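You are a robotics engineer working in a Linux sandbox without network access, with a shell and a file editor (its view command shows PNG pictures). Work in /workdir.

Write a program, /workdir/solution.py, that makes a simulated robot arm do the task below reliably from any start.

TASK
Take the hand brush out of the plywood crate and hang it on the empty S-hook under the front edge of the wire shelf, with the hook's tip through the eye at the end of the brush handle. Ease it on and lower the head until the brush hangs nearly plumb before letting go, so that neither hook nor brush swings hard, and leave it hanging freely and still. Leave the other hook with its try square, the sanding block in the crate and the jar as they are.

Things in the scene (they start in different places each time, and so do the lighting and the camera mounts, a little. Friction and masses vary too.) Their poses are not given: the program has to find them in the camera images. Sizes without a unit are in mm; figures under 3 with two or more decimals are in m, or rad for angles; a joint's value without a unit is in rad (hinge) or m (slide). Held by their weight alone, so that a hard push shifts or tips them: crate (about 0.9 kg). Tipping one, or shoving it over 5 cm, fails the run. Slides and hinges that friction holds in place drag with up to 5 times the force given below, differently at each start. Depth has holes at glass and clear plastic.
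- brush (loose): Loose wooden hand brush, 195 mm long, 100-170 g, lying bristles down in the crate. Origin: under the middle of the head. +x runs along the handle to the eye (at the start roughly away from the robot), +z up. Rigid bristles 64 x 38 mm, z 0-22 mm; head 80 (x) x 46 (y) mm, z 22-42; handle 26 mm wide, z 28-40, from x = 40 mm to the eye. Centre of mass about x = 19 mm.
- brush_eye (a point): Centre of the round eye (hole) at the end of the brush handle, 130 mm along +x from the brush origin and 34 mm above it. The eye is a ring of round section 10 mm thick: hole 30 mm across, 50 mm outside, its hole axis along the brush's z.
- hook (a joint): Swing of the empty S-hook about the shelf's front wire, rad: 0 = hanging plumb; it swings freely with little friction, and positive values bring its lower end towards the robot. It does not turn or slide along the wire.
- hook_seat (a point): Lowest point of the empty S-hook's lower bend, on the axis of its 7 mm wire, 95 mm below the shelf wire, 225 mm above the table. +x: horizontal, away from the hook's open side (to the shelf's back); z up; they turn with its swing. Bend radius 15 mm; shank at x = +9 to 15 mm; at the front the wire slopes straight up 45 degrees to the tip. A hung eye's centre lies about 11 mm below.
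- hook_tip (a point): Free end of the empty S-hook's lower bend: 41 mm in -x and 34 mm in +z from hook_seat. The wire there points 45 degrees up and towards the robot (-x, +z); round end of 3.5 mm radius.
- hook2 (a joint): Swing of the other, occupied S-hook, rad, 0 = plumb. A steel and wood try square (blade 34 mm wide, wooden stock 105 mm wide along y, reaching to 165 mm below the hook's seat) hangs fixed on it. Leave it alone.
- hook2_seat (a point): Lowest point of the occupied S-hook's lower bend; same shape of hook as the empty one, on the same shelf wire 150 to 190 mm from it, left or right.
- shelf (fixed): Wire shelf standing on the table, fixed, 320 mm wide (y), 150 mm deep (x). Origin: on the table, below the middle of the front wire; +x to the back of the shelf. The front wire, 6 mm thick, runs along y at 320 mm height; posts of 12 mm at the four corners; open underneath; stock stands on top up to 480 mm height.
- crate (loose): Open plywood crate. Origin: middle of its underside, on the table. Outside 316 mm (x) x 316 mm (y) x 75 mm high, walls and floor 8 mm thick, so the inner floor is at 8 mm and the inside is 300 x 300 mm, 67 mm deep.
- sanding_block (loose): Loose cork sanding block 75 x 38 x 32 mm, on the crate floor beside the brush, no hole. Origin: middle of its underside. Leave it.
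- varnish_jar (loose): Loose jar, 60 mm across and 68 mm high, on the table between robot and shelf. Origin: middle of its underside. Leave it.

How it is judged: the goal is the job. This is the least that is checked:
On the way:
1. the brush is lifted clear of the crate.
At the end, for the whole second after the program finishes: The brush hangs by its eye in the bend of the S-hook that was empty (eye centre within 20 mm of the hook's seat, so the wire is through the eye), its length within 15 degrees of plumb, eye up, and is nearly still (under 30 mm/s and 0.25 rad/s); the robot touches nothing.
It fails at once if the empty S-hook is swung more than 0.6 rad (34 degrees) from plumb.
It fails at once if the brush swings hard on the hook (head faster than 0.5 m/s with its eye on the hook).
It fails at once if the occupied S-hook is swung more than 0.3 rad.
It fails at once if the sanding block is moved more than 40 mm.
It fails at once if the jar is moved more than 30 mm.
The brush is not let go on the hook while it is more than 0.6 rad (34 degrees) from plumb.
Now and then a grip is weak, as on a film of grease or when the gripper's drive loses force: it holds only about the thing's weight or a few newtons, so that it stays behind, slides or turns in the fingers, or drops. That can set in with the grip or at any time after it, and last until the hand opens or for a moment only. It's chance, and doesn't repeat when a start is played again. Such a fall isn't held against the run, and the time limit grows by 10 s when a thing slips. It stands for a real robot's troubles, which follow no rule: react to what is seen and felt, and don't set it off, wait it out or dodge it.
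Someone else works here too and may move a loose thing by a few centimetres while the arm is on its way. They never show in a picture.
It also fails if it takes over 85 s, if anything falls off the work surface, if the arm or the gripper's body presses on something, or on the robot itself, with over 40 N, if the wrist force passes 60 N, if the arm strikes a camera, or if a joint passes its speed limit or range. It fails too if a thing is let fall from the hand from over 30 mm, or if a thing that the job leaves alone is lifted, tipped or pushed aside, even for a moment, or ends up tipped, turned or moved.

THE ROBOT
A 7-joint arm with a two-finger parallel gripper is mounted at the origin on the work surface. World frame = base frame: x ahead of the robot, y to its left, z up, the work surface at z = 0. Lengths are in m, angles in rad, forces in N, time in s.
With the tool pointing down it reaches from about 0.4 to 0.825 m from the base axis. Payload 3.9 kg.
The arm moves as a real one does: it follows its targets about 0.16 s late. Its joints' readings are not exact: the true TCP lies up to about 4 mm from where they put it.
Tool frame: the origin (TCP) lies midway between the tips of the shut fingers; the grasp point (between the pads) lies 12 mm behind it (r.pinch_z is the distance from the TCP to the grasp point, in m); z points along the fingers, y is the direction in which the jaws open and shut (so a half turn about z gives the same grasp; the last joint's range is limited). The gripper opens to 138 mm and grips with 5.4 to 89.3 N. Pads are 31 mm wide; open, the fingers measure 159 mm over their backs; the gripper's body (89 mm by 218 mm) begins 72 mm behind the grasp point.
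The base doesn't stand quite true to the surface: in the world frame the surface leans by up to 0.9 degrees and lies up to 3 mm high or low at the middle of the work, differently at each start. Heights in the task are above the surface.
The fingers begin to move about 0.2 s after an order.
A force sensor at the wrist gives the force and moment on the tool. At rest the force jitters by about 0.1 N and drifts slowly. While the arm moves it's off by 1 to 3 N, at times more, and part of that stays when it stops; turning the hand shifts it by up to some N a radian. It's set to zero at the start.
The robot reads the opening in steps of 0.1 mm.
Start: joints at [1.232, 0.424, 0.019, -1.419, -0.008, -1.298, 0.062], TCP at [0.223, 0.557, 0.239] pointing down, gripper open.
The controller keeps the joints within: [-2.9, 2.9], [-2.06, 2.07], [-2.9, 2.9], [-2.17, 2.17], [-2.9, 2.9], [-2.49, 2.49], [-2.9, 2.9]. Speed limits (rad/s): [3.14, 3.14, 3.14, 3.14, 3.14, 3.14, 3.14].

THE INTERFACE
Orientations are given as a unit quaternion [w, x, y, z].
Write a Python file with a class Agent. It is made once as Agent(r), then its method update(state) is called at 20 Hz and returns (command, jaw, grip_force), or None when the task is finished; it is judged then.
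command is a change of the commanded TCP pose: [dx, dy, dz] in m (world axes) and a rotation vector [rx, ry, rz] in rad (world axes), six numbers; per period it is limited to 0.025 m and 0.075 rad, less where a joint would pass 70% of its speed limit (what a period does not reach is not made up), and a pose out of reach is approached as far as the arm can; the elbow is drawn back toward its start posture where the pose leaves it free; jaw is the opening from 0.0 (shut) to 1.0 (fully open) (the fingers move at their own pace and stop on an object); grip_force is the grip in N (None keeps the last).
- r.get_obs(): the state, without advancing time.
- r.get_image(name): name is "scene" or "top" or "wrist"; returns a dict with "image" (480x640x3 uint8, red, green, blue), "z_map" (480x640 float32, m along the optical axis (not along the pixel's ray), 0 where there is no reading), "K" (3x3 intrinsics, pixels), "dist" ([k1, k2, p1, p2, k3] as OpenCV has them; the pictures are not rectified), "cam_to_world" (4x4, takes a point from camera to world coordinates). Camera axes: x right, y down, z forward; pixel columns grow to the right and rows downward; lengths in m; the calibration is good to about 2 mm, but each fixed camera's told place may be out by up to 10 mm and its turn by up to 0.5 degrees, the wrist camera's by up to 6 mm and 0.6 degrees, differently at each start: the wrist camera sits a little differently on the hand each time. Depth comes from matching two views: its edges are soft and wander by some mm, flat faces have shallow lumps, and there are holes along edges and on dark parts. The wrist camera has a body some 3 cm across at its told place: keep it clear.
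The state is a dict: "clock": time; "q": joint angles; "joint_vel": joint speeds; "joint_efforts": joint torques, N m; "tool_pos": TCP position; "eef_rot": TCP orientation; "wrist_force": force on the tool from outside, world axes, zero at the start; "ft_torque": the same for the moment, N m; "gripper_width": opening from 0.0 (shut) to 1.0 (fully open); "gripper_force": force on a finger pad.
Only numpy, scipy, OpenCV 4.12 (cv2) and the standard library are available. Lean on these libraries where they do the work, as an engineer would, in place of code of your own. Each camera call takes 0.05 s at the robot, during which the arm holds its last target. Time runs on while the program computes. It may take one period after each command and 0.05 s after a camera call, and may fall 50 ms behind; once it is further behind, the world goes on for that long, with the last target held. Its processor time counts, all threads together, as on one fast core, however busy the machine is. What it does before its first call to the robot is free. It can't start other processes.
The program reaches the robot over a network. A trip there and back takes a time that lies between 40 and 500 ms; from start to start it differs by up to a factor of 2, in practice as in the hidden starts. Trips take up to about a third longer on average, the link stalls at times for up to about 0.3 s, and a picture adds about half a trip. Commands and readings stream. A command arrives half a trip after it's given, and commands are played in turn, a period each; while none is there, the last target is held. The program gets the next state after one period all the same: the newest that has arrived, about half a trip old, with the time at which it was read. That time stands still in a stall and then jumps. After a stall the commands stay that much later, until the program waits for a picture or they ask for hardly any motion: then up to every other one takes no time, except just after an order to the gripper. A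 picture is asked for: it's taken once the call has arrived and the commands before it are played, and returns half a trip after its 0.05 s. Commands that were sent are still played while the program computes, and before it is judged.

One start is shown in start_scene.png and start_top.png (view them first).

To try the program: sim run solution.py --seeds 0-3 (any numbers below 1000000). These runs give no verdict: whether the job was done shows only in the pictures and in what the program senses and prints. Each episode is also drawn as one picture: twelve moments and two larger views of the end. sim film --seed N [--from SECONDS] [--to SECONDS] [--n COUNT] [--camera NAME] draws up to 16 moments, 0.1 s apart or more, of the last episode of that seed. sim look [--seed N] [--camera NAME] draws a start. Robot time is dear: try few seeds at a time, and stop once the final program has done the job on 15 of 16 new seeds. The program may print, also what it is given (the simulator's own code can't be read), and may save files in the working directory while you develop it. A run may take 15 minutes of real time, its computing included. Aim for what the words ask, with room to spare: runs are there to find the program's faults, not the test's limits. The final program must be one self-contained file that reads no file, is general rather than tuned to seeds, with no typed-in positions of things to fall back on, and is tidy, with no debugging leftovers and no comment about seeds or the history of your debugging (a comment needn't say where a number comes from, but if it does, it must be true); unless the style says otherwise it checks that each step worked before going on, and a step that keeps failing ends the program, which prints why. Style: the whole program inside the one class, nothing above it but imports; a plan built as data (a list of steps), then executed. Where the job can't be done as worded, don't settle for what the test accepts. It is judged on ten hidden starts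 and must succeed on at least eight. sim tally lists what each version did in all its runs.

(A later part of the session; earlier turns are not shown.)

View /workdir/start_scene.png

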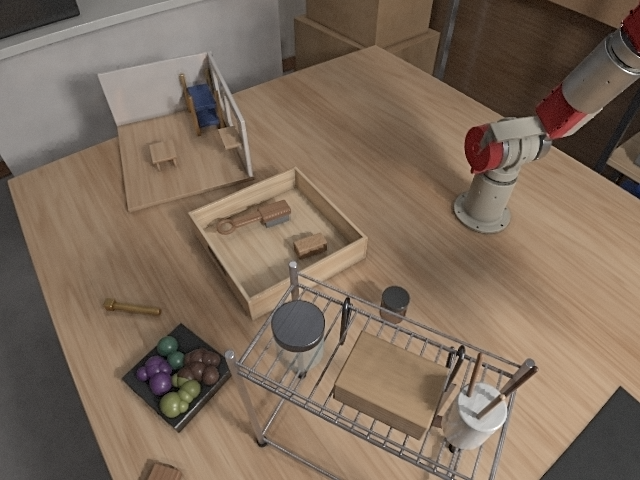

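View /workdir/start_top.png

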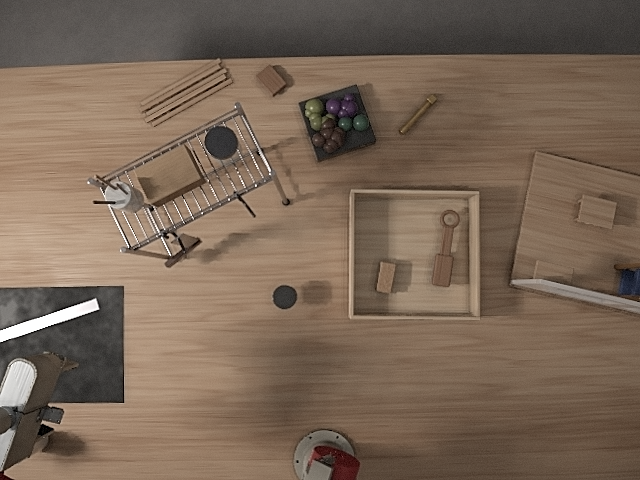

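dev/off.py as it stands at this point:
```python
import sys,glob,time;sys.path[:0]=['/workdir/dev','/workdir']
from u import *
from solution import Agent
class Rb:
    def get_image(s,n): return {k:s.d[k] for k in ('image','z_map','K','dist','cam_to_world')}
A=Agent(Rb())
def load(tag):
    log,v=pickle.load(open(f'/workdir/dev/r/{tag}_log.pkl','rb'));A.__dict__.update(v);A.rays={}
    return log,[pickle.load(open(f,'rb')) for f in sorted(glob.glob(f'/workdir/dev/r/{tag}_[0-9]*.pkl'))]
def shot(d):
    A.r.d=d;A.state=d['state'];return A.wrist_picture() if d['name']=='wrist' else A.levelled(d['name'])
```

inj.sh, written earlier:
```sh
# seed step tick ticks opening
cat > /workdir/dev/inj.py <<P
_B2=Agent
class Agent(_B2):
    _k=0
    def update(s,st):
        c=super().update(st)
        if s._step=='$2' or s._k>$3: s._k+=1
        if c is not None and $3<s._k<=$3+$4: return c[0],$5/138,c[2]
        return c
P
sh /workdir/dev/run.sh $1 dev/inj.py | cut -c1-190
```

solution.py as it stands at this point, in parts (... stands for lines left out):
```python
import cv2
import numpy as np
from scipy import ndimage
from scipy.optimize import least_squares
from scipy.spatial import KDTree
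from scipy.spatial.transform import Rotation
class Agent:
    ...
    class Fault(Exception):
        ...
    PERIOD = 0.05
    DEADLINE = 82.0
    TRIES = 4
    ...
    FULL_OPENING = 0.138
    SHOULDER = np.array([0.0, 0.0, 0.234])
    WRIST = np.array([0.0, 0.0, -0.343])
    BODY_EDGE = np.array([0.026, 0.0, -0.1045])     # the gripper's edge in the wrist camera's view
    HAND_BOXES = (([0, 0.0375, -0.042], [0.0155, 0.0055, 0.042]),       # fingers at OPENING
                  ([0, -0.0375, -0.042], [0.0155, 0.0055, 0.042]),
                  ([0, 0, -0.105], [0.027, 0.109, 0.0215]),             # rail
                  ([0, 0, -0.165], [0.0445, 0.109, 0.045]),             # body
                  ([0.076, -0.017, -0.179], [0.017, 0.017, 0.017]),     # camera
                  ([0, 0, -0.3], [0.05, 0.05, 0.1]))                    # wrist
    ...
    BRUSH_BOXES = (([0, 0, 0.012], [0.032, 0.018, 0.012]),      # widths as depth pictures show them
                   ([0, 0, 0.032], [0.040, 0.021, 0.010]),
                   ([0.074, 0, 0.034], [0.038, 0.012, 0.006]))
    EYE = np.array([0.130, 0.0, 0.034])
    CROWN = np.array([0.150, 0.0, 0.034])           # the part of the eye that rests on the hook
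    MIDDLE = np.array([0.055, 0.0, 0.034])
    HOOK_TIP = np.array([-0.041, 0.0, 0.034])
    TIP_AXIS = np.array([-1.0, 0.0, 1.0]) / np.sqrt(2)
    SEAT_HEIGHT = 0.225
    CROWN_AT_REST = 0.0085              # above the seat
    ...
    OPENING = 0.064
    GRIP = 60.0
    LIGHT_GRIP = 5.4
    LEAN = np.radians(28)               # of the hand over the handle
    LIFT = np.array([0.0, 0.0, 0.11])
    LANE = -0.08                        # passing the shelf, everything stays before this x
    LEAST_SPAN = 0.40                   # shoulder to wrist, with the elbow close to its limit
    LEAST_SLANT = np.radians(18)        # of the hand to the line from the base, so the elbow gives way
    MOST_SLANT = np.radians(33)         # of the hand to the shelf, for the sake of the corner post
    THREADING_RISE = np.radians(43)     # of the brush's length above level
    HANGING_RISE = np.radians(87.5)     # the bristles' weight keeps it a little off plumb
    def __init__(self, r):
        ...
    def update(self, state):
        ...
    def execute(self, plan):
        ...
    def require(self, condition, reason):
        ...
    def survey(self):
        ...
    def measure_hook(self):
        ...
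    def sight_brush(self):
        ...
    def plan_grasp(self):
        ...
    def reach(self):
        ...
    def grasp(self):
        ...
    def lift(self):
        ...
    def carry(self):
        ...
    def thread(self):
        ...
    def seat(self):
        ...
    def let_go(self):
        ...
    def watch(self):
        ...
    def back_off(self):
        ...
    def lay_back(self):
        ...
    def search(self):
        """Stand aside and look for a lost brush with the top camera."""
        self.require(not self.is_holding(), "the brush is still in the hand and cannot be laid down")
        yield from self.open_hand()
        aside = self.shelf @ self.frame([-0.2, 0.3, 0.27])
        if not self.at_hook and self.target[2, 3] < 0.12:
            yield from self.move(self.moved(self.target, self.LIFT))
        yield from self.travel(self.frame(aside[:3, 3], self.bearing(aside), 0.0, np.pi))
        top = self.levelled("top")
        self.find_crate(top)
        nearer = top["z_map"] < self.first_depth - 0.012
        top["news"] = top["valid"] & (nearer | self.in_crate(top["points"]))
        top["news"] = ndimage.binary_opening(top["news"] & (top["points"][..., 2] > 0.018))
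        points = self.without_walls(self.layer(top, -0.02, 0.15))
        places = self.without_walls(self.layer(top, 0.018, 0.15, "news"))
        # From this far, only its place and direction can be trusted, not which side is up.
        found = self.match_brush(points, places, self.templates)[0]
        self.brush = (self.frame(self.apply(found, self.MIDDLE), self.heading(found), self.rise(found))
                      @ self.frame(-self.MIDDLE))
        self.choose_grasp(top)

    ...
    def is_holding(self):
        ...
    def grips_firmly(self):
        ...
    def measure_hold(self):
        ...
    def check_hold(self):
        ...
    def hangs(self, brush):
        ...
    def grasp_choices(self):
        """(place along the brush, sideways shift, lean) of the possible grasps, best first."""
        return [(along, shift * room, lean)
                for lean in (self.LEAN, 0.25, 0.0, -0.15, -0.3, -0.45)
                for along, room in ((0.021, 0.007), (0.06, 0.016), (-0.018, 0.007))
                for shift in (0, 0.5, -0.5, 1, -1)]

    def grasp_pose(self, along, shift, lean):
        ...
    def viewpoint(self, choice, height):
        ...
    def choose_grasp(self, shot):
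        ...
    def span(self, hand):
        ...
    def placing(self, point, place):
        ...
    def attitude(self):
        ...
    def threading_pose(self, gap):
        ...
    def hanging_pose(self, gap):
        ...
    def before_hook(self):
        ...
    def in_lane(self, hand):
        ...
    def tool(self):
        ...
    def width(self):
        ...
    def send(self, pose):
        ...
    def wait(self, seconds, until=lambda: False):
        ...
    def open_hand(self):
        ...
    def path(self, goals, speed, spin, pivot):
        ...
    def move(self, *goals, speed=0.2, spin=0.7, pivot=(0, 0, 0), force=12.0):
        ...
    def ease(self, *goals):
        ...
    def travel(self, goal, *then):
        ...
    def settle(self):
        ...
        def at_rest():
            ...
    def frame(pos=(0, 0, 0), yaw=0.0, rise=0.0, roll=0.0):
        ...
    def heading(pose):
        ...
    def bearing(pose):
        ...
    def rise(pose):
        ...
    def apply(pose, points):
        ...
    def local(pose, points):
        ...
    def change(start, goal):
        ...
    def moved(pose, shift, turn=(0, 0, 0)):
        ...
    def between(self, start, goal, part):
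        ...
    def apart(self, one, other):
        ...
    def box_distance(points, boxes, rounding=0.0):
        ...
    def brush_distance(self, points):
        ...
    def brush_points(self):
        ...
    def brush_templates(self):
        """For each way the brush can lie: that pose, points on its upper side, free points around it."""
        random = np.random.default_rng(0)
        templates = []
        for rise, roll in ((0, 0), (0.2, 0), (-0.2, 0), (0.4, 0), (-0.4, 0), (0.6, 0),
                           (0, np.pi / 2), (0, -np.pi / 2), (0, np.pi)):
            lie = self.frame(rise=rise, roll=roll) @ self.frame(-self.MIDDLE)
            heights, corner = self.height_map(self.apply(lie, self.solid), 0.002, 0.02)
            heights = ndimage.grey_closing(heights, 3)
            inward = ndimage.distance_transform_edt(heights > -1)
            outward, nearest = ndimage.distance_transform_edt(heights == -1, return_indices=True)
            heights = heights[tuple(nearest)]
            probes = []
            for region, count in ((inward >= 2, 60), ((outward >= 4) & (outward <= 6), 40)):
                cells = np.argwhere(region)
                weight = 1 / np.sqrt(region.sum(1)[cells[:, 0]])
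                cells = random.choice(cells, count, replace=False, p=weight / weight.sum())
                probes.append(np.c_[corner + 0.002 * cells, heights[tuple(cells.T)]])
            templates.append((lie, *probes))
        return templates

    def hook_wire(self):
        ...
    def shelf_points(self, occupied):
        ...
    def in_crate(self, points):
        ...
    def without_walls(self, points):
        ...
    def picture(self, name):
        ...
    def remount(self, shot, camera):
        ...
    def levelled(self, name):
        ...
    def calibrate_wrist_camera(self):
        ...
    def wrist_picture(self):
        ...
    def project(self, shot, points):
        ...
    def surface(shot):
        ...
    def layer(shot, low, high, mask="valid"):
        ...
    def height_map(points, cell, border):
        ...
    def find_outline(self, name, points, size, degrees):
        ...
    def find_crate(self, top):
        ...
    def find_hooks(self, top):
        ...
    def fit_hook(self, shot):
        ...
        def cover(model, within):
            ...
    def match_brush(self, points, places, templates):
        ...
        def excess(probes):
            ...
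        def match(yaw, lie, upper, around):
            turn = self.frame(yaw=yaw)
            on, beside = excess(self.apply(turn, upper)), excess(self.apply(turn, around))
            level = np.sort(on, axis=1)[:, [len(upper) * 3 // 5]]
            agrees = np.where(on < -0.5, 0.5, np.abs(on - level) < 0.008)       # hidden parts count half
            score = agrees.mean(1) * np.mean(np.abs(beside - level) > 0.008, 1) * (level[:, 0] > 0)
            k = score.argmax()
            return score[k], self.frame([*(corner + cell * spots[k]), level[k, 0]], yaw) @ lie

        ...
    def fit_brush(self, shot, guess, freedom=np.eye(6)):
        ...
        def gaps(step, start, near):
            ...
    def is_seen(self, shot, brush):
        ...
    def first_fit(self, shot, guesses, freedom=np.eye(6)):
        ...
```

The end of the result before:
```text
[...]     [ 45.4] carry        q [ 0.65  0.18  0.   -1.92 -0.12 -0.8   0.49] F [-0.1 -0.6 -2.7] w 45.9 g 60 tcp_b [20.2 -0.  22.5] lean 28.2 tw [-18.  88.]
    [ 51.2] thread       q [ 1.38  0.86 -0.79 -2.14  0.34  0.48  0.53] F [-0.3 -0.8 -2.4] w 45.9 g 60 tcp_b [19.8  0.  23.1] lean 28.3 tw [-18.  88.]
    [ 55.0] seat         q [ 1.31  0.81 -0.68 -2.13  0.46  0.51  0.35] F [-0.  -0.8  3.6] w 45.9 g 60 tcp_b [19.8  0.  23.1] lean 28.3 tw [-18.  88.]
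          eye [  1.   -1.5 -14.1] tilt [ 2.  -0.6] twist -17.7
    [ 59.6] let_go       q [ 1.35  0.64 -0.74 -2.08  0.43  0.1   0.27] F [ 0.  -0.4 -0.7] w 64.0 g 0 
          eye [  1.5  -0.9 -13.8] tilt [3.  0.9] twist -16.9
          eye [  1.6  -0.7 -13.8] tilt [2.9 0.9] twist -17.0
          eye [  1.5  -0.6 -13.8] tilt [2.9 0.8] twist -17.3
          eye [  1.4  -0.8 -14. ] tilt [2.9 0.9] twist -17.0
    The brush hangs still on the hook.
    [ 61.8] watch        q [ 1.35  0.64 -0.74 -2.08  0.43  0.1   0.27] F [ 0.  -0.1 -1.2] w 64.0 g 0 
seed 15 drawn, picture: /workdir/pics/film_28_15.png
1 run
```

```bash
cd /workdir; cat > dev/t7.py <<'E'
from off import *
T=[]
for tag in sys.argv[1:]:
    log,D=load(tag);d=[d for d in D if d['step']=='search'][0];top=s=shot(d)
    nearer=top['z_map']<A.first_depth-.012
    from scipy import ndimage
    top['news']=ndimage.binary_opening(top['valid']&(nearer|A.in_crate(top['points']))&(top['points'][...,2]>.018))
    G=A.match_brush(A.without_walls(A.layer(top,-.02,.15)),A.without_walls(A.layer(top,.018,.15,'news')),A.templates)
    for g in G[:5]: print(tag,A.apply(g,A.MIDDLE),np.degrees([A.heading(g),A.rise(g)]).round(),g[2,1:3].round(1))
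    I=cv2.resize(s['image'][...,::-1],None,fx=2,fy=2)
    for v,u in zip(*A.project(s,A.apply(G[0],A.core[::2]))): cv2.circle(I,(int(2*u+1),int(2*v+1)),1,(0,255,0),-1)
    w=[d for d in D if d['step']=='sight_brush'][-1]
    T.append(np.vstack([I[200:680,300:940],w['image'][...,::-1]]))
cv2.imwrite('/workdir/m.png',np.hstack(T))
E
python3 dev/t7.py 95265 11486 92070
```

View /workdir/m.png

```text
95265 [0.57   0.2254 0.025 ] [10.  0.] [1. 0.]
95265 [0.562  0.2334 0.0248] [-5.  0.] [-1.  0.]
95265 [0.018  0.5614 0.0021] [90. 11.] [0. 1.]
95265 [0.81   0.4254 0.0159] [145.  23.] [0.  0.9]
95265 [ 0.434  -0.5826  0.1169] [-110.    0.] [0. 1.]
11486 [ 0.506  -0.188   0.0337] [15.  0.] [1. 0.]
11486 [ 0.506  -0.18    0.0349] [0. 0.] [-1.  0.]
11486 [ 0.506  -0.188   0.0436] [5. 0.] [0. 1.]
11486 [ 0.514  -0.188   0.0395] [180.  11.] [0. 1.]
11486 [ 0.514  -0.188   0.0395] [  0. -11.] [0. 1.]
92070 [0.594  0.1781 0.0243] [55.  0.] [-1.  0.]
92070 [0.018  0.5781 0.0018] [90. 11.] [0. 1.]
92070 [0.602  0.1781 0.0232] [70.  0.] [1. 0.]
92070 [0.602  0.1861 0.0256] [ 60. -11.] [0. 1.]
92070 [0.298  0.7061 0.0186] [175.  23.] [0.  0.9]
```

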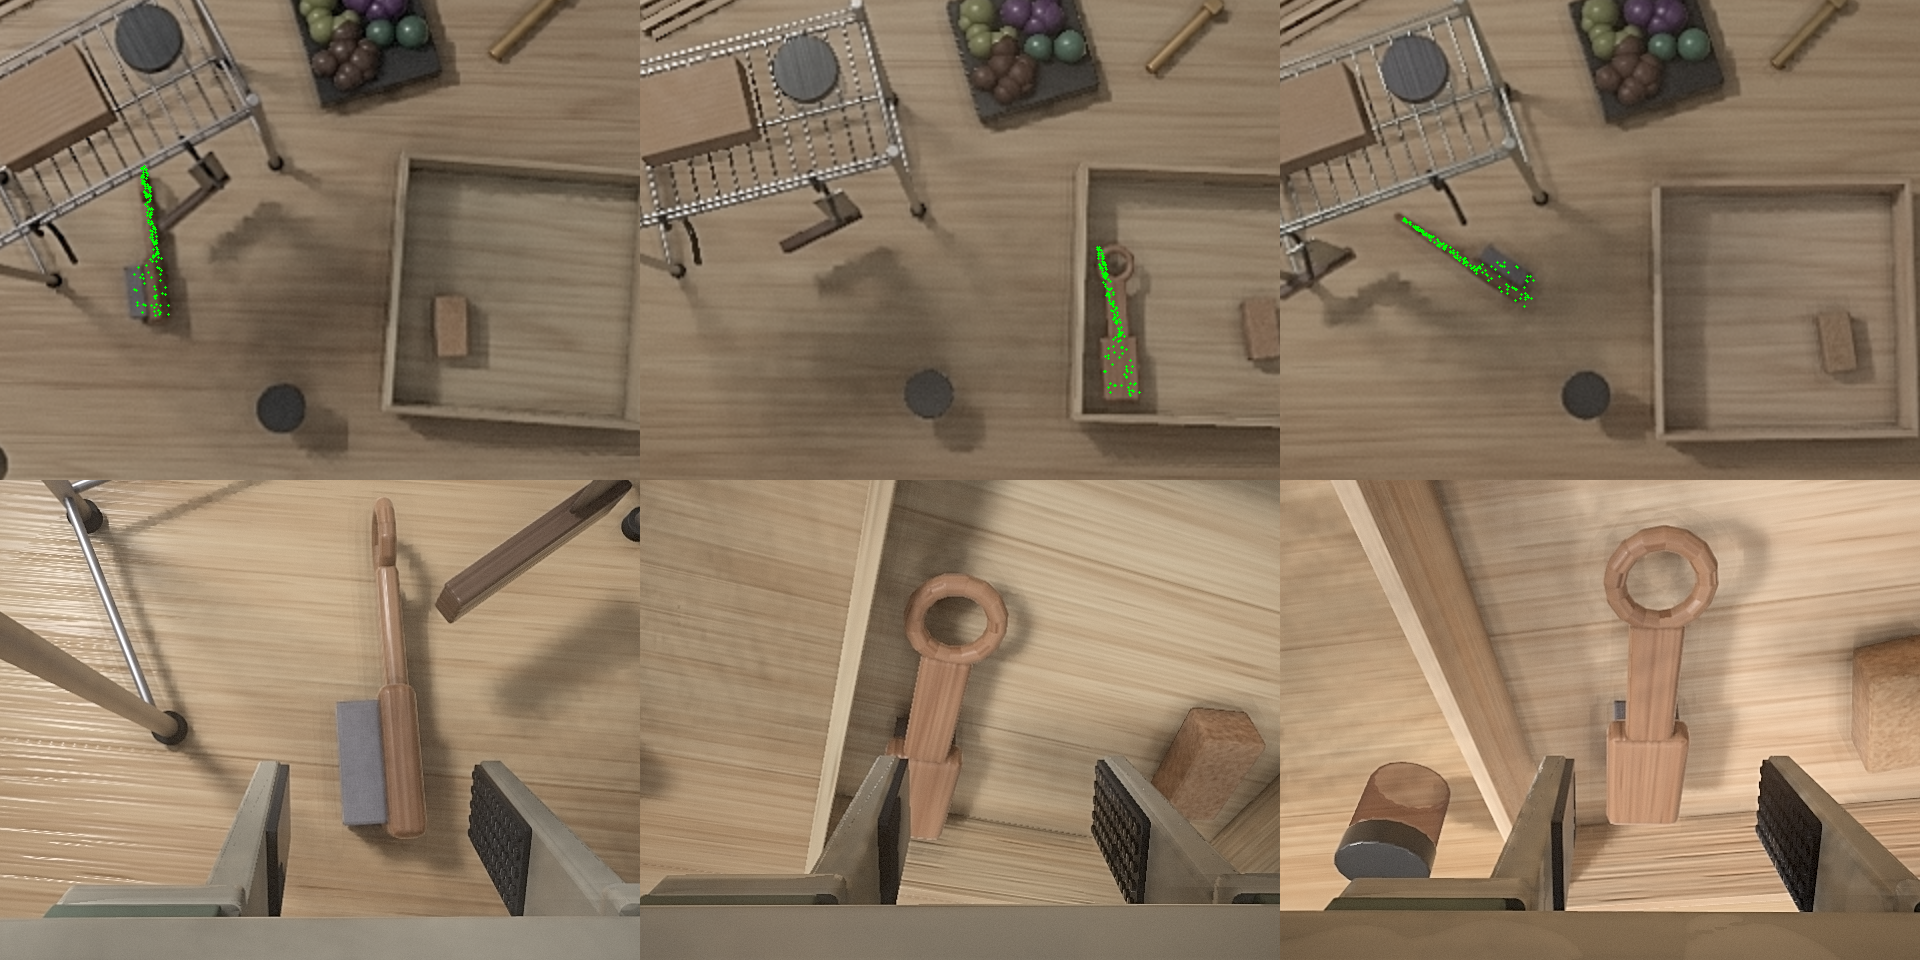

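```bash
cd /workdir; python3 - <<'E'
s=open('solution.py').read()
def rep(a,b):
    global s
    assert s.count(a)==1,(s.count(a),a); s=s.replace(a,b)
rep("""            agrees = np.where(on < -0.5, 0.5, np.abs(on - level) < 0.008)       # hidden parts count half
            score = agrees.mean(1) * np.mean(np.abs(beside - level) > 0.008, 1) * (level[:, 0] > 0)
""","""            agrees, hidden = np.mean(np.abs(on - level) < 0.008, 1), np.mean(on < -0.5, 1)
            score = agrees / (1 - hidden / 2) * np.mean(np.abs(beside - level) > 0.008, 1) * (level[:, 0] > 0)
""")
rep("(outward >= 4) & (outward <= 6)","(outward >= 5) & (outward <= 7)")
rep("""        self.brush = (self.frame(self.apply(found, self.MIDDLE), self.heading(found), self.rise(found))
                      @ self.frame(-self.MIDDLE))
""","""        self.brush = self.frame(self.apply(found, [0, 0, 0.021]) - [0, 0, 0.021],
                                self.heading(found), self.rise(found))
""")
rep("for lean in (self.LEAN, 0.25, 0.0, -0.15, -0.3, -0.45)","for lean in (self.LEAN, 0.25, 0.0, -0.2, -0.35, -0.45, -0.55)")
open('solution.py','w').write(s)
E
python3 dev/t7.py 95265 11486 92070 | awk 'NR%5==1||NR%5==2'; (sh dev/inj.sh 16 carry 2 1 47; sh dev/inj.sh 15 carry 30 8 56;  sh dev/inj.sh 17 thread 62 10 56) | sed 's/q \[[^]]*\]//'
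```

```text
95265 [0.57   0.2254 0.0251] [10.  0.] [1. 0.]
95265 [ 0.354  -0.7346  0.0042] [-75.  11.] [0. 1.]
11486 [ 0.506  -0.18    0.0349] [0. 0.] [-1.  0.]
11486 [ 0.506  -0.188   0.0425] [0. 0.] [0. 1.]
92070 [0.594  0.1781 0.0243] [55.  0.] [-1.  0.]
92070 [0.61   0.1861 0.0249] [75.  0.] [1. 0.]
seed 16: ran (73.9 s, 0.28 s of it while the program computed)
  peaks (forces smoothed over 0.04 s; joint_speed as a share of its limit): {'wrist_N': 45.42, 'joint_speed': 0.69}
  printed:
    tag 09909
    [  0.0] survey        F [0. 0. 0.] w 138.0 g 0 
    [  6.3] measure_hook  F [-0.3 -0.1 -0.5] w 64.0 g 0 
          brush moved [  3. -13.  -0.  -1.   0.   3.]
    [ 10.9] sight_brush   F [-0.5 -0.1  0.2] w 64.0 g 0 
    [ 11.5] plan_grasp    F [-0.4  0.1 -0.6] w 64.0 g 0 
    [ 16.5] reach         F [-0.3 -0.1 -0.1] w 64.0 g 0 
    [ 17.5] grasp         F [-0.1 -0.   0.3] w 46.1 g 13 
    17.5 s, grasp: the grip is weak.
          brush moved [  2. -75.   1.  -0.   0.  -3.]
    [ 20.5] sight_brush   F [ 0.  -0.5 -0.1] w 64.0 g 0 
    [ 21.1] plan_grasp    F [-0.5  0.1 -0.2] w 64.0 g 0 
    [ 25.7] reach         F [-0.9 -0.2 -0.3] w 64.0 g 0 
    [ 26.6] grasp         F [-0.7 -0.1 -0.2] w 45.9 g 60 tcp_b [20.4 -0.  22.9] lean 28.0 tw [ 6. 88.]
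    [ 28.7] lift          F [-0.2 -0.1 -1.4] w 45.9 g 60 tcp_b [19.8  0.  22.8] lean 28.0 tw [ 6. 88.]
    [ 33.3] carry         F [-0.2 -0.4 -1.8] w 45.6 g 60 tcp_b [12.6  0.  16.4] lean 23.8 tw [ 8. 88.]
    33.3 s, carry: the brush slips in the hand.
    Laying the brush down ended early: the hand met something.
    [ 40.5] lay_back      F [-0.5 -0.4 -0.1] w 61.8 g 0 
          brush moved [-13.  -0.   0.  -0.   1.  -1.]
    [ 42.5] sight_brush   F [-0.3 -0.1 -0.2] w 64.0 g 0 
    [ 43.2] plan_grasp    F [-0.5 -0.2 -0.3] w 64.0 g 0 
    [ 47.6] reach         F [-0.5  0.  -0.4] w 64.0 g 0 
    [ 48.6] grasp         F [-0.5  0.1  0.2] w 45.9 g 60 tcp_b [20.6 -0.  23. ] lean 28.0 tw [ 6. 88.]
    [ 50.7] lift          F [-0.5  0.  -1.8] w 45.9 g 60 tcp_b [20.7 -0.  22.8] lean 28.0 tw [ 6. 88.]
    [ 55.3] carry         F [-0.5  0.1 -1.7] w 45.9 g 60 tcp_b [20.5  0.  23. ] lean 28.1 tw [ 6. 88.]
    [ 62.1] thread        F [-0.2 -0.3 -1.8] w 45.9 g 60 tcp_b [20.9  0.  22.7] lean 28.0 tw [ 6. 88.]
    [ 65.5] seat          F [-0.5  0.5  4.6] w 45.9 g 60 tcp_b [20.9  0.  22.7] lean 28.0 tw [ 6. 88.]
          eye [  0.    0.2 -13.9] tilt [2.3 0.3] twist 6.0
    [ 69.8] let_go        F [-0.6  0.2 -0.5] w 64.0 g 0 
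          eye [  0.7   1.1 -13.8] tilt [2.4 0.2] twist 4.9
          eye [  0.8   0.8 -13.7] tilt [ 2.4 -0.1] twist 5.0
          eye [  0.7   0.7 -13.7] tilt [ 2.3 -0.4] twist 4.7
          eye [  0.9   0.8 -13.6] tilt [ 2.4 -0. ] twist 5.1
    The brush hangs still on the hook.
    [ 71.9] watch         F [-0.7  0.1 -0.5] w 64.0 g 0 
seed 16 drawn, picture: /workdir/pics/film_29_16.png
1 run
seed 15: ran (81.73 s, 0.7 s of it while the program computed)
  peaks (forces smoothed over 0.04 s; joint_speed as a share of its limit): {'wrist_N': 5.37, 'joint_speed': 0.37}
  printed:
    tag 11486
    [  0.0] survey        F [0. 0. 0.] w 138.0 g 0 
    [  5.9] measure_hook  F [-0.7 -0.6 -1.4] w 64.0 g 0 
          brush moved [-5. 14. -6.  1.  1.  3.]
    [ 11.6] sight_brush   F [-0.2 -0.6 -0.9] w 64.0 g 0 
    [ 12.1] plan_grasp    F [-0.  -1.  -0.8] w 64.0 g 0 
    [ 17.3] reach         F [-0.3 -0.8 -1.7] w 64.0 g 0 
    [ 18.2] grasp         F [-0.4 -0.4 -0.6] w 45.9 g 60 tcp_b [20.6 -0.  22.4] lean 28.1 tw [-18.  88.]
    [ 20.3] lift          F [ 0.1 -0.1 -2.6] w 45.9 g 60 tcp_b [19.8  0.  22.4] lean 28.1 tw [-18.  88.]
    [ 23.8] carry         F [-0.7 -0.7 -0.7] w 0.5 g 0 tcp_b [19.8  0.  22.4] lean 28.1 tw [-18.  88.]
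    23.8 s, carry: the brush slipped out of the hand.
    [ 23.8] lay_back      F [-0.7 -0.7 -0.7] w 0.5 g 0 tcp_b [19.8  0.  22.4] lean 28.1 tw [-18.  88.]
    23.8 s, lay_back: the brush was lost on the way.
          choice [0.021 0.    0.25 ] brush [0.39  0.151 0.008] hd 10 rise 0 up 1.00 shelf [-0.214 -0.014  0.008]
    [ 26.3] search        F [-0.4  0.  -0.7] w 64.0 g 0 
          brush moved [-5. 22. -9.  1.  1.  7.]
    [ 31.2] sight_brush   F [-0.2 -0.1 -1.3] w 64.0 g 0 
          choice [0.021 0.    0.25 ] brush [ 0.385  0.173 -0.001] hd 17 rise -0 up 1.00 shelf [-0.214  0.008 -0.001]
    [ 31.9] plan_grasp    F [-0.2 -0.2 -0.8] w 64.0 g 0 
    [ 36.3] reach         F [-0.2 -0.5 -0.8] w 64.0 g 0 
    [ 37.3] grasp         F [ 0.  -0.7 -0.8] w 45.9 g 60 tcp_b [21.  -0.  22.8] lean 14.3 tw [-26.  88.]
    [ 39.4] lift          F [-0.4 -0.3 -2.5] w 45.9 g 60 tcp_b [20.8 -0.  22.7] lean 14.4 tw [-26.  88.]
    39.4 s, lift: this grip will not do for hanging.
    [ 46.0] lay_back      F [ 0.1 -0.6 -1.3] w 61.8 g 0 
          brush moved [-2.  1. -1.  1.  1.  0.]
    [ 48.4] sight_brush   F [ 0.  -0.3 -1.2] w 64.0 g 0 
    [ 49.0] plan_grasp    F [-0.5 -0.7 -1.3] w 64.0 g 0 
    [ 53.5] reach         F [-0.4 -0.3 -1.4] w 64.0 g 0 
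    [ 54.5] grasp         F [-0.4 -0.9 -0.6] w 45.9 g 60 tcp_b [20.6 -0.  23. ] lean 28.0 tw [-18.  88.]
    [ 56.6] lift          F [ 0.  -0.3 -2.4] w 45.9 g 60 tcp_b [20.  -0.  23.1] lean 28.1 tw [-18.  88.]
    [ 61.7] carry         F [ 0.2 -0.4 -2.5] w 45.9 g 60 tcp_b [19.9 -0.  23.1] lean 28.1 tw [-18.  88.]
    [ 67.6] thread        F [-0.7 -0.5 -2.4] w 45.9 g 60 tcp_b [19.6 -0.  24. ] lean 28.2 tw [-18.  88.]
    [ 73.0] seat          F [-0.2 -1.   6.3] w 45.9 g 60 tcp_b [19.6 -0.  24. ] lean 28.2 tw [-18.  88.]
          eye [  1.2  -0.4 -14.1] tilt [ 1.8 -0.8] twist -18.6
    [ 77.6] let_go        F [-0.3 -0.5 -0.9] w 64.0 g 0 
          eye [  2.9  -0.9 -14.4] tilt [3.  0.8] twist -17.3
          eye [  2.8  -0.9 -14.5] tilt [2.9 0.8] twist -17.7
          eye [  2.8  -1.1 -14.6] tilt [3.  0.7] twist -17.2
          eye [  3.   -0.7 -14.6] tilt [3.1 1. ] twist -17.1
    The brush hangs still on the hook.
    [ 79.7] watch         F [ 0.2 -0.4 -0.8] w 64.0 g 0 
seed 15 drawn, picture: /workdir/pics/film_30_15.png
1 run
seed 17: ran (44.02 s, 0.76 s of it while the program computed)
  peaks (forces smoothed over 0.04 s; joint_speed as a share of its limit): {'wrist_N': 33.42, 'joint_speed': 0.42}
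  printed:
    tag 35906
    [  0.0] survey        F [0. 0. 0.] w 138.0 g 0 
    [  4.8] measure_hook  F [-0.  -0.4  0.1] w 64.0 g 0 
          brush moved [13. 10. -5.  0.  0. -1.]
    [ 10.0] sight_brush   F [ 0.1 -0.3  0.1] w 64.0 g 0 
    [ 10.5] plan_grasp    F [ 0.2 -0.2  0.1] w 64.0 g 0 
    [ 15.1] reach         F [0.3 0.4 0.3] w 64.0 g 0 
    [ 16.0] grasp         F [0.4 0.2 2. ] w 45.9 g 60 tcp_b [21.1 -0.  23.7] lean 27.9 tw [-35.  88.]
    [ 18.1] lift          F [ 0.4  0.4 -1.5] w 45.9 g 60 tcp_b [21.2 -0.  23.7] lean 28.0 tw [-34.  88.]
    [ 22.7] carry         F [ 0.2  0.1 -1. ] w 46.0 g 29 tcp_b [21.2 -0.  23.8] lean 28.1 tw [-34.  88.]
    [ 28.1] thread        F [-0.3  0.6 -0.9] w 20.3 g 57 tcp_b [21.2 -0.  23.8] lean 28.1 tw [-34.  88.]
    28.1 s, thread: the brush is not seen in the hand.
    [ 32.8] back_off      F [ 0.7  0.1 -1.1] w 20.3 g 57 tcp_b [21.2 -0.  23.8] lean 28.1 tw [-34.  88.]
    Laying the brush down ended early: the hand met something.
    [ 39.6] lay_back      F [0.6 0.4 0.2] w 63.7 g 0 
          brush moved [-5. 20. 24. 88.  4.  4.]
    [ 42.1] sight_brush   F [0.1 0.6 0.3] w 64.0 g 0 
    [ 42.1] plan_grasp    F [0.1 0.6 0.3] w 64.0 g 0 
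    42.1 s, plan_grasp: the brush does not lie bristles down, and I cannot turn it over.
    Giving up at plan_grasp: the brush does not lie bristles down, and I cannot turn it over.
seed 17 drawn, picture: /workdir/pics/film_31_17.png
1 run
```

```bash
cd /workdir; python3 - <<'E'
import sys;sys.path.insert(0,'dev')
from off import *
T=[]
for tag in('09909','35906'):
    log,D=load(tag);last=-9
    for n,s,t,o in log:
        if np.linalg.norm(s['wrist_force']-[0,0,-.8])>3.5 and n not in('seat','let_go') and s['clock']-last>.14: last=s['clock'];print(tag,n,round(last,1),s['wrist_force'].round(1),s['tool_pos'].round(3),round(s['gripper_width']*138,1))
    d=[d for d in D if d['step']==('carry' if tag=='09909' else 'thread')][0];T.append(d['image'][...,::-1])
    print([(round(s['clock'],1),round(s['gripper_width']*138,1),round(s['gripper_force'])) for n,s,t,o in log[::3] if (tag=='09909' and 28.6<s['clock']<31) or (tag!='09909' and 25.7<s['clock']<27.5)])
cv2.imwrite('m.png',np.hstack(T))
E
```

View /workdir/m.png

```text
09909 sight_brush 9.9 [0.7 5.  0.1] [ 0.536 -0.101  0.143] 64.0
09909 sight_brush 18.8 [ 0.3  4.3 -0.2] [ 0.484 -0.131  0.031] 64.0
09909 sight_brush 19.2 [-1.5 -4.6 -2.6] [ 0.478 -0.211  0.045] 64.0
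09909 sight_brush 20.1 [ 1.1  4.3 -0.4] [ 0.536 -0.113  0.143] 64.0
09909 reach 21.9 [-1.   2.9  1.2] [ 0.541 -0.112  0.136] 64.0
09909 carry 31.0 [-1.1  4.4 -1.6] [ 0.447 -0.029  0.168] 45.6
09909 lay_back 38.6 [1.6 1.1 7.7] [ 0.477 -0.162  0.047] 45.6
09909 lay_back 38.8 [ 3.5  0.6 16.4] [ 0.477 -0.162  0.044] 45.6
09909 lay_back 38.9 [ 5.3  3.4 31.4] [ 0.478 -0.161  0.042] 45.8
09909 lay_back 39.1 [ 4.2  4.1 39.4] [ 0.478 -0.161  0.042] 45.8
09909 lay_back 39.2 [ 3.3  4.7 42.7] [ 0.478 -0.161  0.042] 45.8
09909 lay_back 39.4 [ 2.6  5.4 44.6] [ 0.478 -0.161  0.042] 45.8
09909 lay_back 39.5 [ 2.1  5.1 42.1] [ 0.478 -0.161  0.042] 45.8
09909 lay_back 39.6 [ 6.2  2.2 28.1] [ 0.478 -0.161  0.042] 45.8
09909 lay_back 39.8 [ 2.1 -0.7  8.1] [ 0.478 -0.161  0.043] 45.8
09909 carry 52.1 [ 2.  -2.5 -2.8] [ 0.476 -0.184  0.146] 45.9
09909 thread 59.3 [ 0.1 -3.5 -2.8] [0.605 0.105 0.111] 45.9
[(28.7, 45.9, 60), (29.4, 45.9, 60), (29.6, 45.9, 60), (29.7, 45.9, 60), (29.9, 45.9, 60), (30.0, 45.6, 60), (30.2, 45.6, 60), (30.3, 45.6, 60), (30.5, 45.6, 60), (30.6, 45.6, 60), (30.8, 45.6, 60), (30.9, 45.6, 60)]
35906 sight_brush 6.5 [-1.1  3.3  0.2] [0.442 0.208 0.288] 64.0
35906 sight_brush 8.7 [1.7 3.  0. ] [ 0.552 -0.172  0.14 ] 64.0
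35906 lift 16.2 [0.5 0.3 2.7] [ 0.51  -0.153  0.028] 45.9
35906 lift 16.3 [0.7 0.1 3.2] [ 0.51  -0.153  0.028] 45.9
35906 lift 16.5 [0.7 0.4 3.5] [ 0.51  -0.153  0.028] 45.9
35906 carry 19.5 [-1.5 -4.  -1.9] [ 0.474 -0.201  0.14 ] 46.0
35906 lay_back 34.1 [-2.1  3.8 -1.8] [0.425 0.208 0.195] 20.3
35906 lay_back 36.3 [ 1.5  5.6 -0.9] [ 0.508 -0.185  0.124] 20.3
35906 lay_back 37.8 [1.8 0.5 3.4] [ 0.503 -0.189  0.051] 20.3
35906 lay_back 37.9 [ 4.  -0.8 16.7] [ 0.504 -0.191  0.047] 19.9
35906 lay_back 38.1 [ 7.3  1.3 28.7] [ 0.503 -0.192  0.046] 19.8
35906 lay_back 38.2 [ 6.6  2.4 31.7] [ 0.503 -0.192  0.046] 19.8
35906 lay_back 38.4 [ 7.4  0.7 25.2] [ 0.503 -0.193  0.046] 19.8
35906 lay_back 38.5 [ 2.7 -1.2  9.4] [ 0.503 -0.192  0.046] 19.8
35906 sight_brush 41.3 [1.4 2.5 1.3] [ 0.552 -0.193  0.129] 64.0
[(25.8, 46.0, 29), (26.0, 46.0, 29), (26.1, 46.0, 29), (26.3, 46.0, 29), (26.4, 46.0, 29), (26.6, 46.4, 0), (26.7, 55.5, 0), (26.9, 56.0, 0), (27.0, 56.0, 0), (27.2, 41.1, 0), (27.3, 20.3, 57), (27.5, 20.3, 57)]
```

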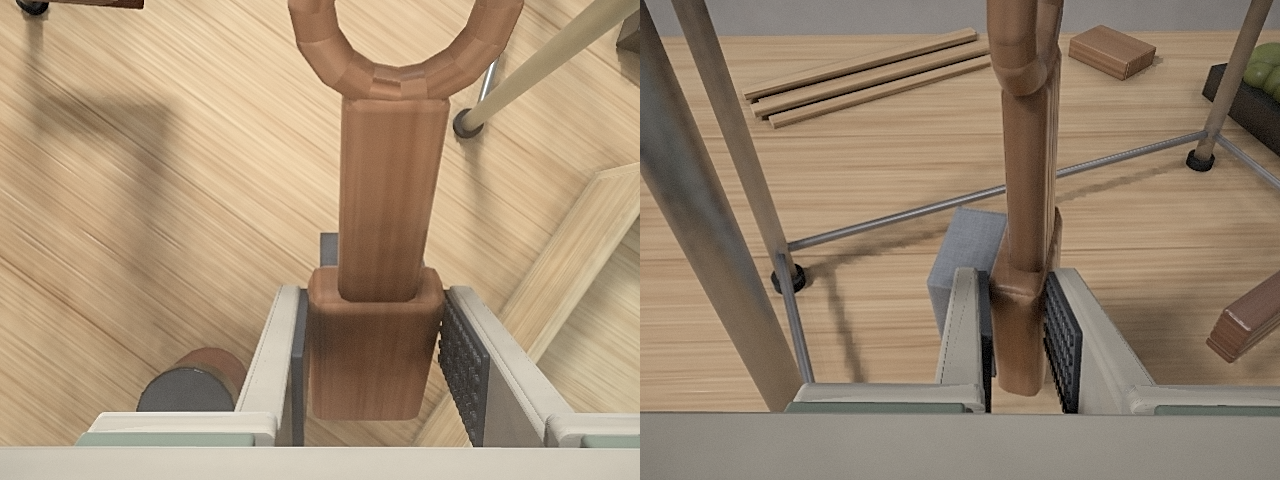

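```bash
cd /workdir; sim film --seed 16 --from 29 --to 41 --n 12 --camera wrist; python3 - <<'E'
import sys;sys.path.insert(0,'dev')
from off import *
log,D=load('09909')
for n,s,t,o in log[::2]:
    if 29.3<s['clock']<30.5 or 37.4<s['clock']<38.9: A.state=s;print(n,round(s['clock'],2),s['wrist_force'].round(1),s['tool_pos'].round(3),t[:3,3].round(3),round(np.degrees(A.rise(A.tool()))),round(s['gripper_width']*138,1),round(s['gripper_force']))
print(A.crate[:3,3],A.heading(A.crate),[d['brush'][:3,3] for d in D if d['step']=='reach'])
E
```

```bash
cd /workdir; cp $(ls -t pics/part_*_16.png | head -1) m.png
```

View /workdir/m.png

```text
picture: /workdir/pics/part_1_16.png
carry 29.33 [-0.2  0.2 -1.6] [ 0.486 -0.202  0.142] [ 0.486 -0.203  0.142] -29 45.9 60
carry 29.43 [-0.3  0.3 -1.5] [ 0.486 -0.202  0.142] [ 0.486 -0.205  0.143] -29 45.9 60
carry 29.53 [-0.5  0.2 -1.7] [ 0.486 -0.202  0.142] [ 0.486 -0.209  0.145] -29 45.9 60
carry 29.62 [-0.4  0.2 -1.7] [ 0.486 -0.202  0.142] [ 0.486 -0.213  0.147] -29 45.9 60
carry 29.73 [-0.2  0.3 -1.6] [ 0.486 -0.202  0.142] [ 0.485 -0.21   0.149] -29 45.9 60
carry 29.83 [-1.1  0.7 -1.8] [ 0.486 -0.203  0.143] [ 0.482 -0.199  0.15 ] -29 45.9 60
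carry 29.93 [-0.3 -0.6  0. ] [ 0.487 -0.205  0.145] [ 0.477 -0.181  0.152] -28 46.6 0
carry 30.02 [ 0.7 -0.1 -1.9] [ 0.49  -0.209  0.147] [ 0.47  -0.156  0.153] -28 45.6 60
carry 30.13 [-0.7 -1.2 -1.5] [ 0.488 -0.212  0.148] [ 0.462 -0.127  0.156] -27 45.6 60
carry 30.23 [-0.  -2.3 -2.1] [ 0.486 -0.21   0.149] [ 0.454 -0.096  0.158] -27 45.6 60
carry 30.33 [ 0.  -1.  -2.2] [ 0.482 -0.2    0.151] [ 0.448 -0.066  0.161] -27 45.6 60
carry 30.43 [-0.4 -0.7 -1.4] [ 0.478 -0.183  0.152] [ 0.444 -0.037  0.165] -26 45.6 60
lay_back 37.46 [-0.6 -1.6 -1.7] [ 0.475 -0.166  0.08 ] [ 0.477 -0.162  0.07 ] -24 45.6 60
lay_back 37.56 [ 0.1  0.1 -2. ] [ 0.476 -0.164  0.079] [ 0.477 -0.162  0.066] -24 45.6 60
lay_back 37.65 [ 0.2  0.2 -1.5] [ 0.477 -0.163  0.078] [ 0.477 -0.162  0.061] -24 45.6 60
lay_back 37.69 [-0.5  0.2 -1.1] [ 0.477 -0.163  0.078] [ 0.477 -0.162  0.055] -24 45.6 60
lay_back 37.69 [-0.5  0.2 -1.1] [ 0.477 -0.163  0.078] [ 0.477 -0.162  0.05 ] -24 45.6 60
lay_back 37.95 [-0.5 -0.3 -1.8] [ 0.477 -0.162  0.071] [ 0.477 -0.162  0.045] -24 45.6 60
lay_back 38.06 [-0.6  0.2 -2.1] [ 0.477 -0.162  0.069] [ 0.477 -0.162  0.04 ] -24 45.6 60
lay_back 38.16 [-0.7 -0.4 -1.4] [ 0.477 -0.162  0.067] [ 0.477 -0.162  0.036] -24 45.6 60
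lay_back 38.25 [-1.  -0.4 -1.9] [ 0.477 -0.162  0.064] [ 0.477 -0.162  0.033] -24 45.6 60
lay_back 38.35 [-1.1  0.3 -1.7] [ 0.477 -0.162  0.059] [ 0.477 -0.162  0.031] -24 45.6 60
lay_back 38.46 [-0.4  0.  -1.7] [ 0.477 -0.162  0.054] [ 0.477 -0.162  0.03 ] -24 45.6 60
lay_back 38.56 [-0.7  0.4 -1.7] [ 0.477 -0.162  0.048] [ 0.477 -0.162  0.029] -24 45.6 60
lay_back 38.66 [ 3.2  1.4 13.6] [ 0.477 -0.162  0.046] [ 0.477 -0.162  0.03 ] -24 45.6 60
lay_back 38.76 [ 3.5  0.6 16.4] [ 0.477 -0.162  0.044] [ 0.477 -0.162  0.031] -24 45.6 60
lay_back 38.86 [ 5.   3.  25.4] [ 0.478 -0.161  0.042] [ 0.477 -0.162  0.033] -24 45.8 60
[ 0.5226 -0.1958  0.    ] 0.026179938779914945 [array([ 0.4635, -0.1349,  0.0097]), array([ 0.4652, -0.2084,  0.0105]), array([ 0.4509, -0.1625,  0.0098])]
```

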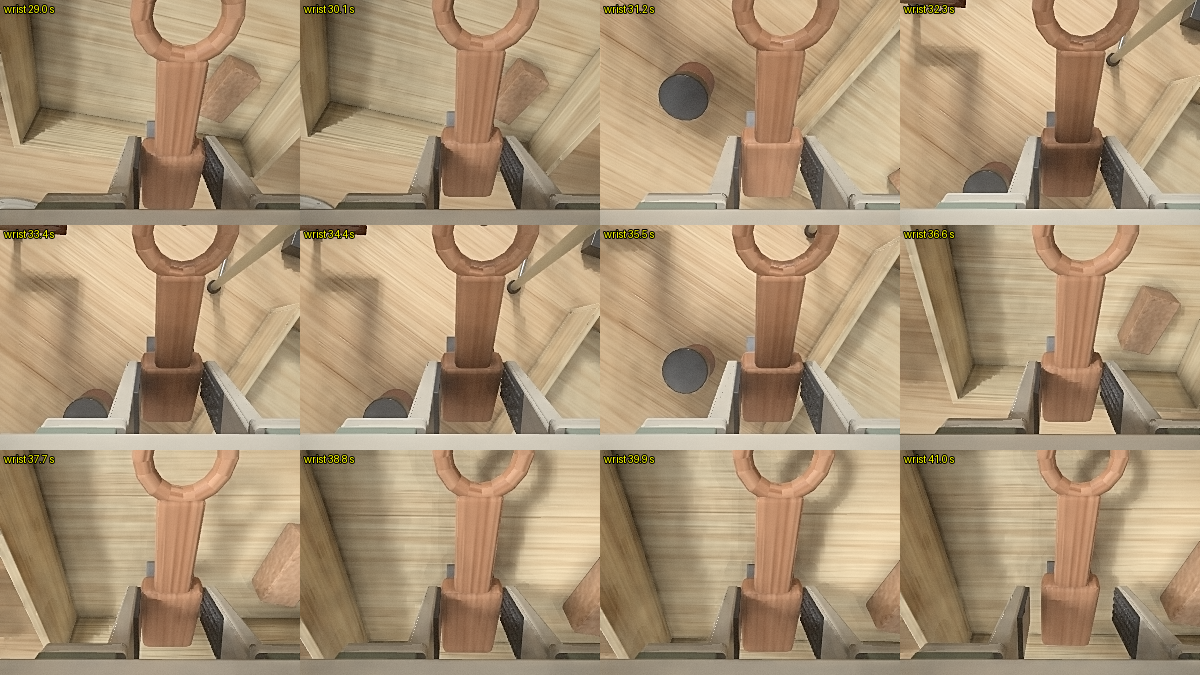

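```bash
cd /workdir; python3 - <<'E'
import sys;sys.path.insert(0,'dev')
from off import *
for tag in('09909','35906','11486','85763','64922','21879'):
    log,D=load(tag);A.state=D[0]['state'];X=np.linalg.inv(A.tool())@D[0]['cam_to_world'];o=[]
    for d in D:
        if d['name']=='wrist': A.state=d['state'];o.append('%s %.1f'%(d['step'][:3],A.apart(A.tool()@X,d['cam_to_world'])*1e3))
    print(tag,o)
    J=[(b[0][:3],round(A.apart(a[2],b[2])*1e3,1).item()) for z,a,b in zip(log,log[1:],log[2:]) if A.apart(z[2],a[2])==0 and A.apart(a[2],b[2])>.0008];print('   resync',J)
log,D=load('09909');d=[d for d in D if d['step']=='carry'][0];s=shot(d);A.hold=d['hold'];print(A.measure_hold(),np.linalg.inv(A.hold)[:3,3])
for n,s,t,o in log:
    if 32.3<s['clock']<33.9: print(round(s['clock'],2),((s['tool_pos']-t[:3,3])*1e3).round(1),end='; ')
E
```

```text
09909 ['sur 0.0', 'mea 0.4', 'sig 0.4', 'rea 1.3', 'sig 4.2', 'rea 1.1', 'lif 0.4', 'car 0.3', 'sig 0.3', 'rea 1.0', 'lif 0.5', 'car 0.2', 'thr 0.5', 'wat 0.4', 'wat 0.4', 'wat 0.4', 'wat 0.4']
   resync [('sig', 9.1), ('pla', 1.1), ('rea', 2.3), ('gra', 1.6)]
35906 ['sur 0.0', 'mea 0.4', 'sig 0.3', 'rea 0.6', 'lif 0.2', 'car 0.1', 'thr 0.3', 'sig 0.3']
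   resync [('sig', 6.3), ('rea', 1.3), ('gra', 1.1)]
11486 ['sur 0.0', 'mea 3.1', 'sig 1.3', 'rea 1.6', 'lif 1.6', 'sig 1.0', 'rea 1.3', 'lif 1.6', 'sig 1.7', 'rea 1.4', 'lif 1.6', 'car 1.5', 'thr 2.0', 'wat 1.3', 'wat 1.3', 'wat 1.3', 'wat 1.3']
   resync [('sig', 9.4), ('pla', 2.0), ('rea', 1.0), ('gra', 2.7), ('car', 1.8), ('rea', 0.9), ('pla', 1.4), ('rea', 1.2), ('sea', 2.4), ('sea', 2.8)]
85763 ['sur 0.0', 'mea 0.4', 'sig 1.0', 'gra 0.3', 'lif 0.5', 'car 0.2', 'thr 1.4', 'wat 0.3', 'wat 0.3', 'wat 0.3', 'wat 0.3']
   resync [('sig', 6.9), ('gra', 0.9), ('car', 1.2)]
64922 ['sur 0.0', 'mea 1.1', 'sig 0.5', 'gra 0.9', 'lif 0.6', 'car 1.7', 'thr 0.3', 'wat 0.2', 'wat 0.2', 'wat 0.2', 'wat 0.2']
   resync [('sig', 1.4), ('gra', 1.0), ('gra', 0.9)]
21879 ['sur 0.0', 'mea 0.3', 'sig 0.2', 'gra 0.4', 'lif 0.1', 'car 0.1', 'thr 0.2', 'wat 0.2', 'wat 0.1', 'wat 0.2', 'wat 0.2']
   resync [('sig', 2.9), ('gra', 1.8), ('car', 2.0)]
0.012063109463021705 [0.0126 0.     0.0164]
32.33 [-1.4 -2.5  0.6]; 32.38 [-1.2 -3.2 -0.1]; 32.43 [-1.1 -3.7 -0.5]; 32.48 [-1.2 -3.8 -0.8]; 32.53 [-1.3 -2.8 -1. ]; 32.58 [-1.4 -1.9 -1.1]; 32.63 [-1.6 -1.1 -1.3]; 32.68 [-1.7 -0.8 -1.4]; 32.73 [-1.9 -0.5 -1.5]; 32.77 [-1.9 -0.3 -1.5]; 32.83 [-1.9 -0.1 -1.6]; 32.88 [-1.7  0.  -1.5]; 32.92 [-1.3  0.1 -1.2]; 32.98 [-0.7  0.3 -0.6]; 33.03 [-0.4  0.3 -0.5]; 33.08 [-0.3  0.3 -0.3]; 33.13 [-0.1  0.3 -0.2]; 33.17 [ 0.   0.3 -0.1]; 33.23 [ 0.1  0.3 -0.1]; 33.28 [0. 0. 0.]; 33.86 [ 0.3 -0.1  0.2];
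```

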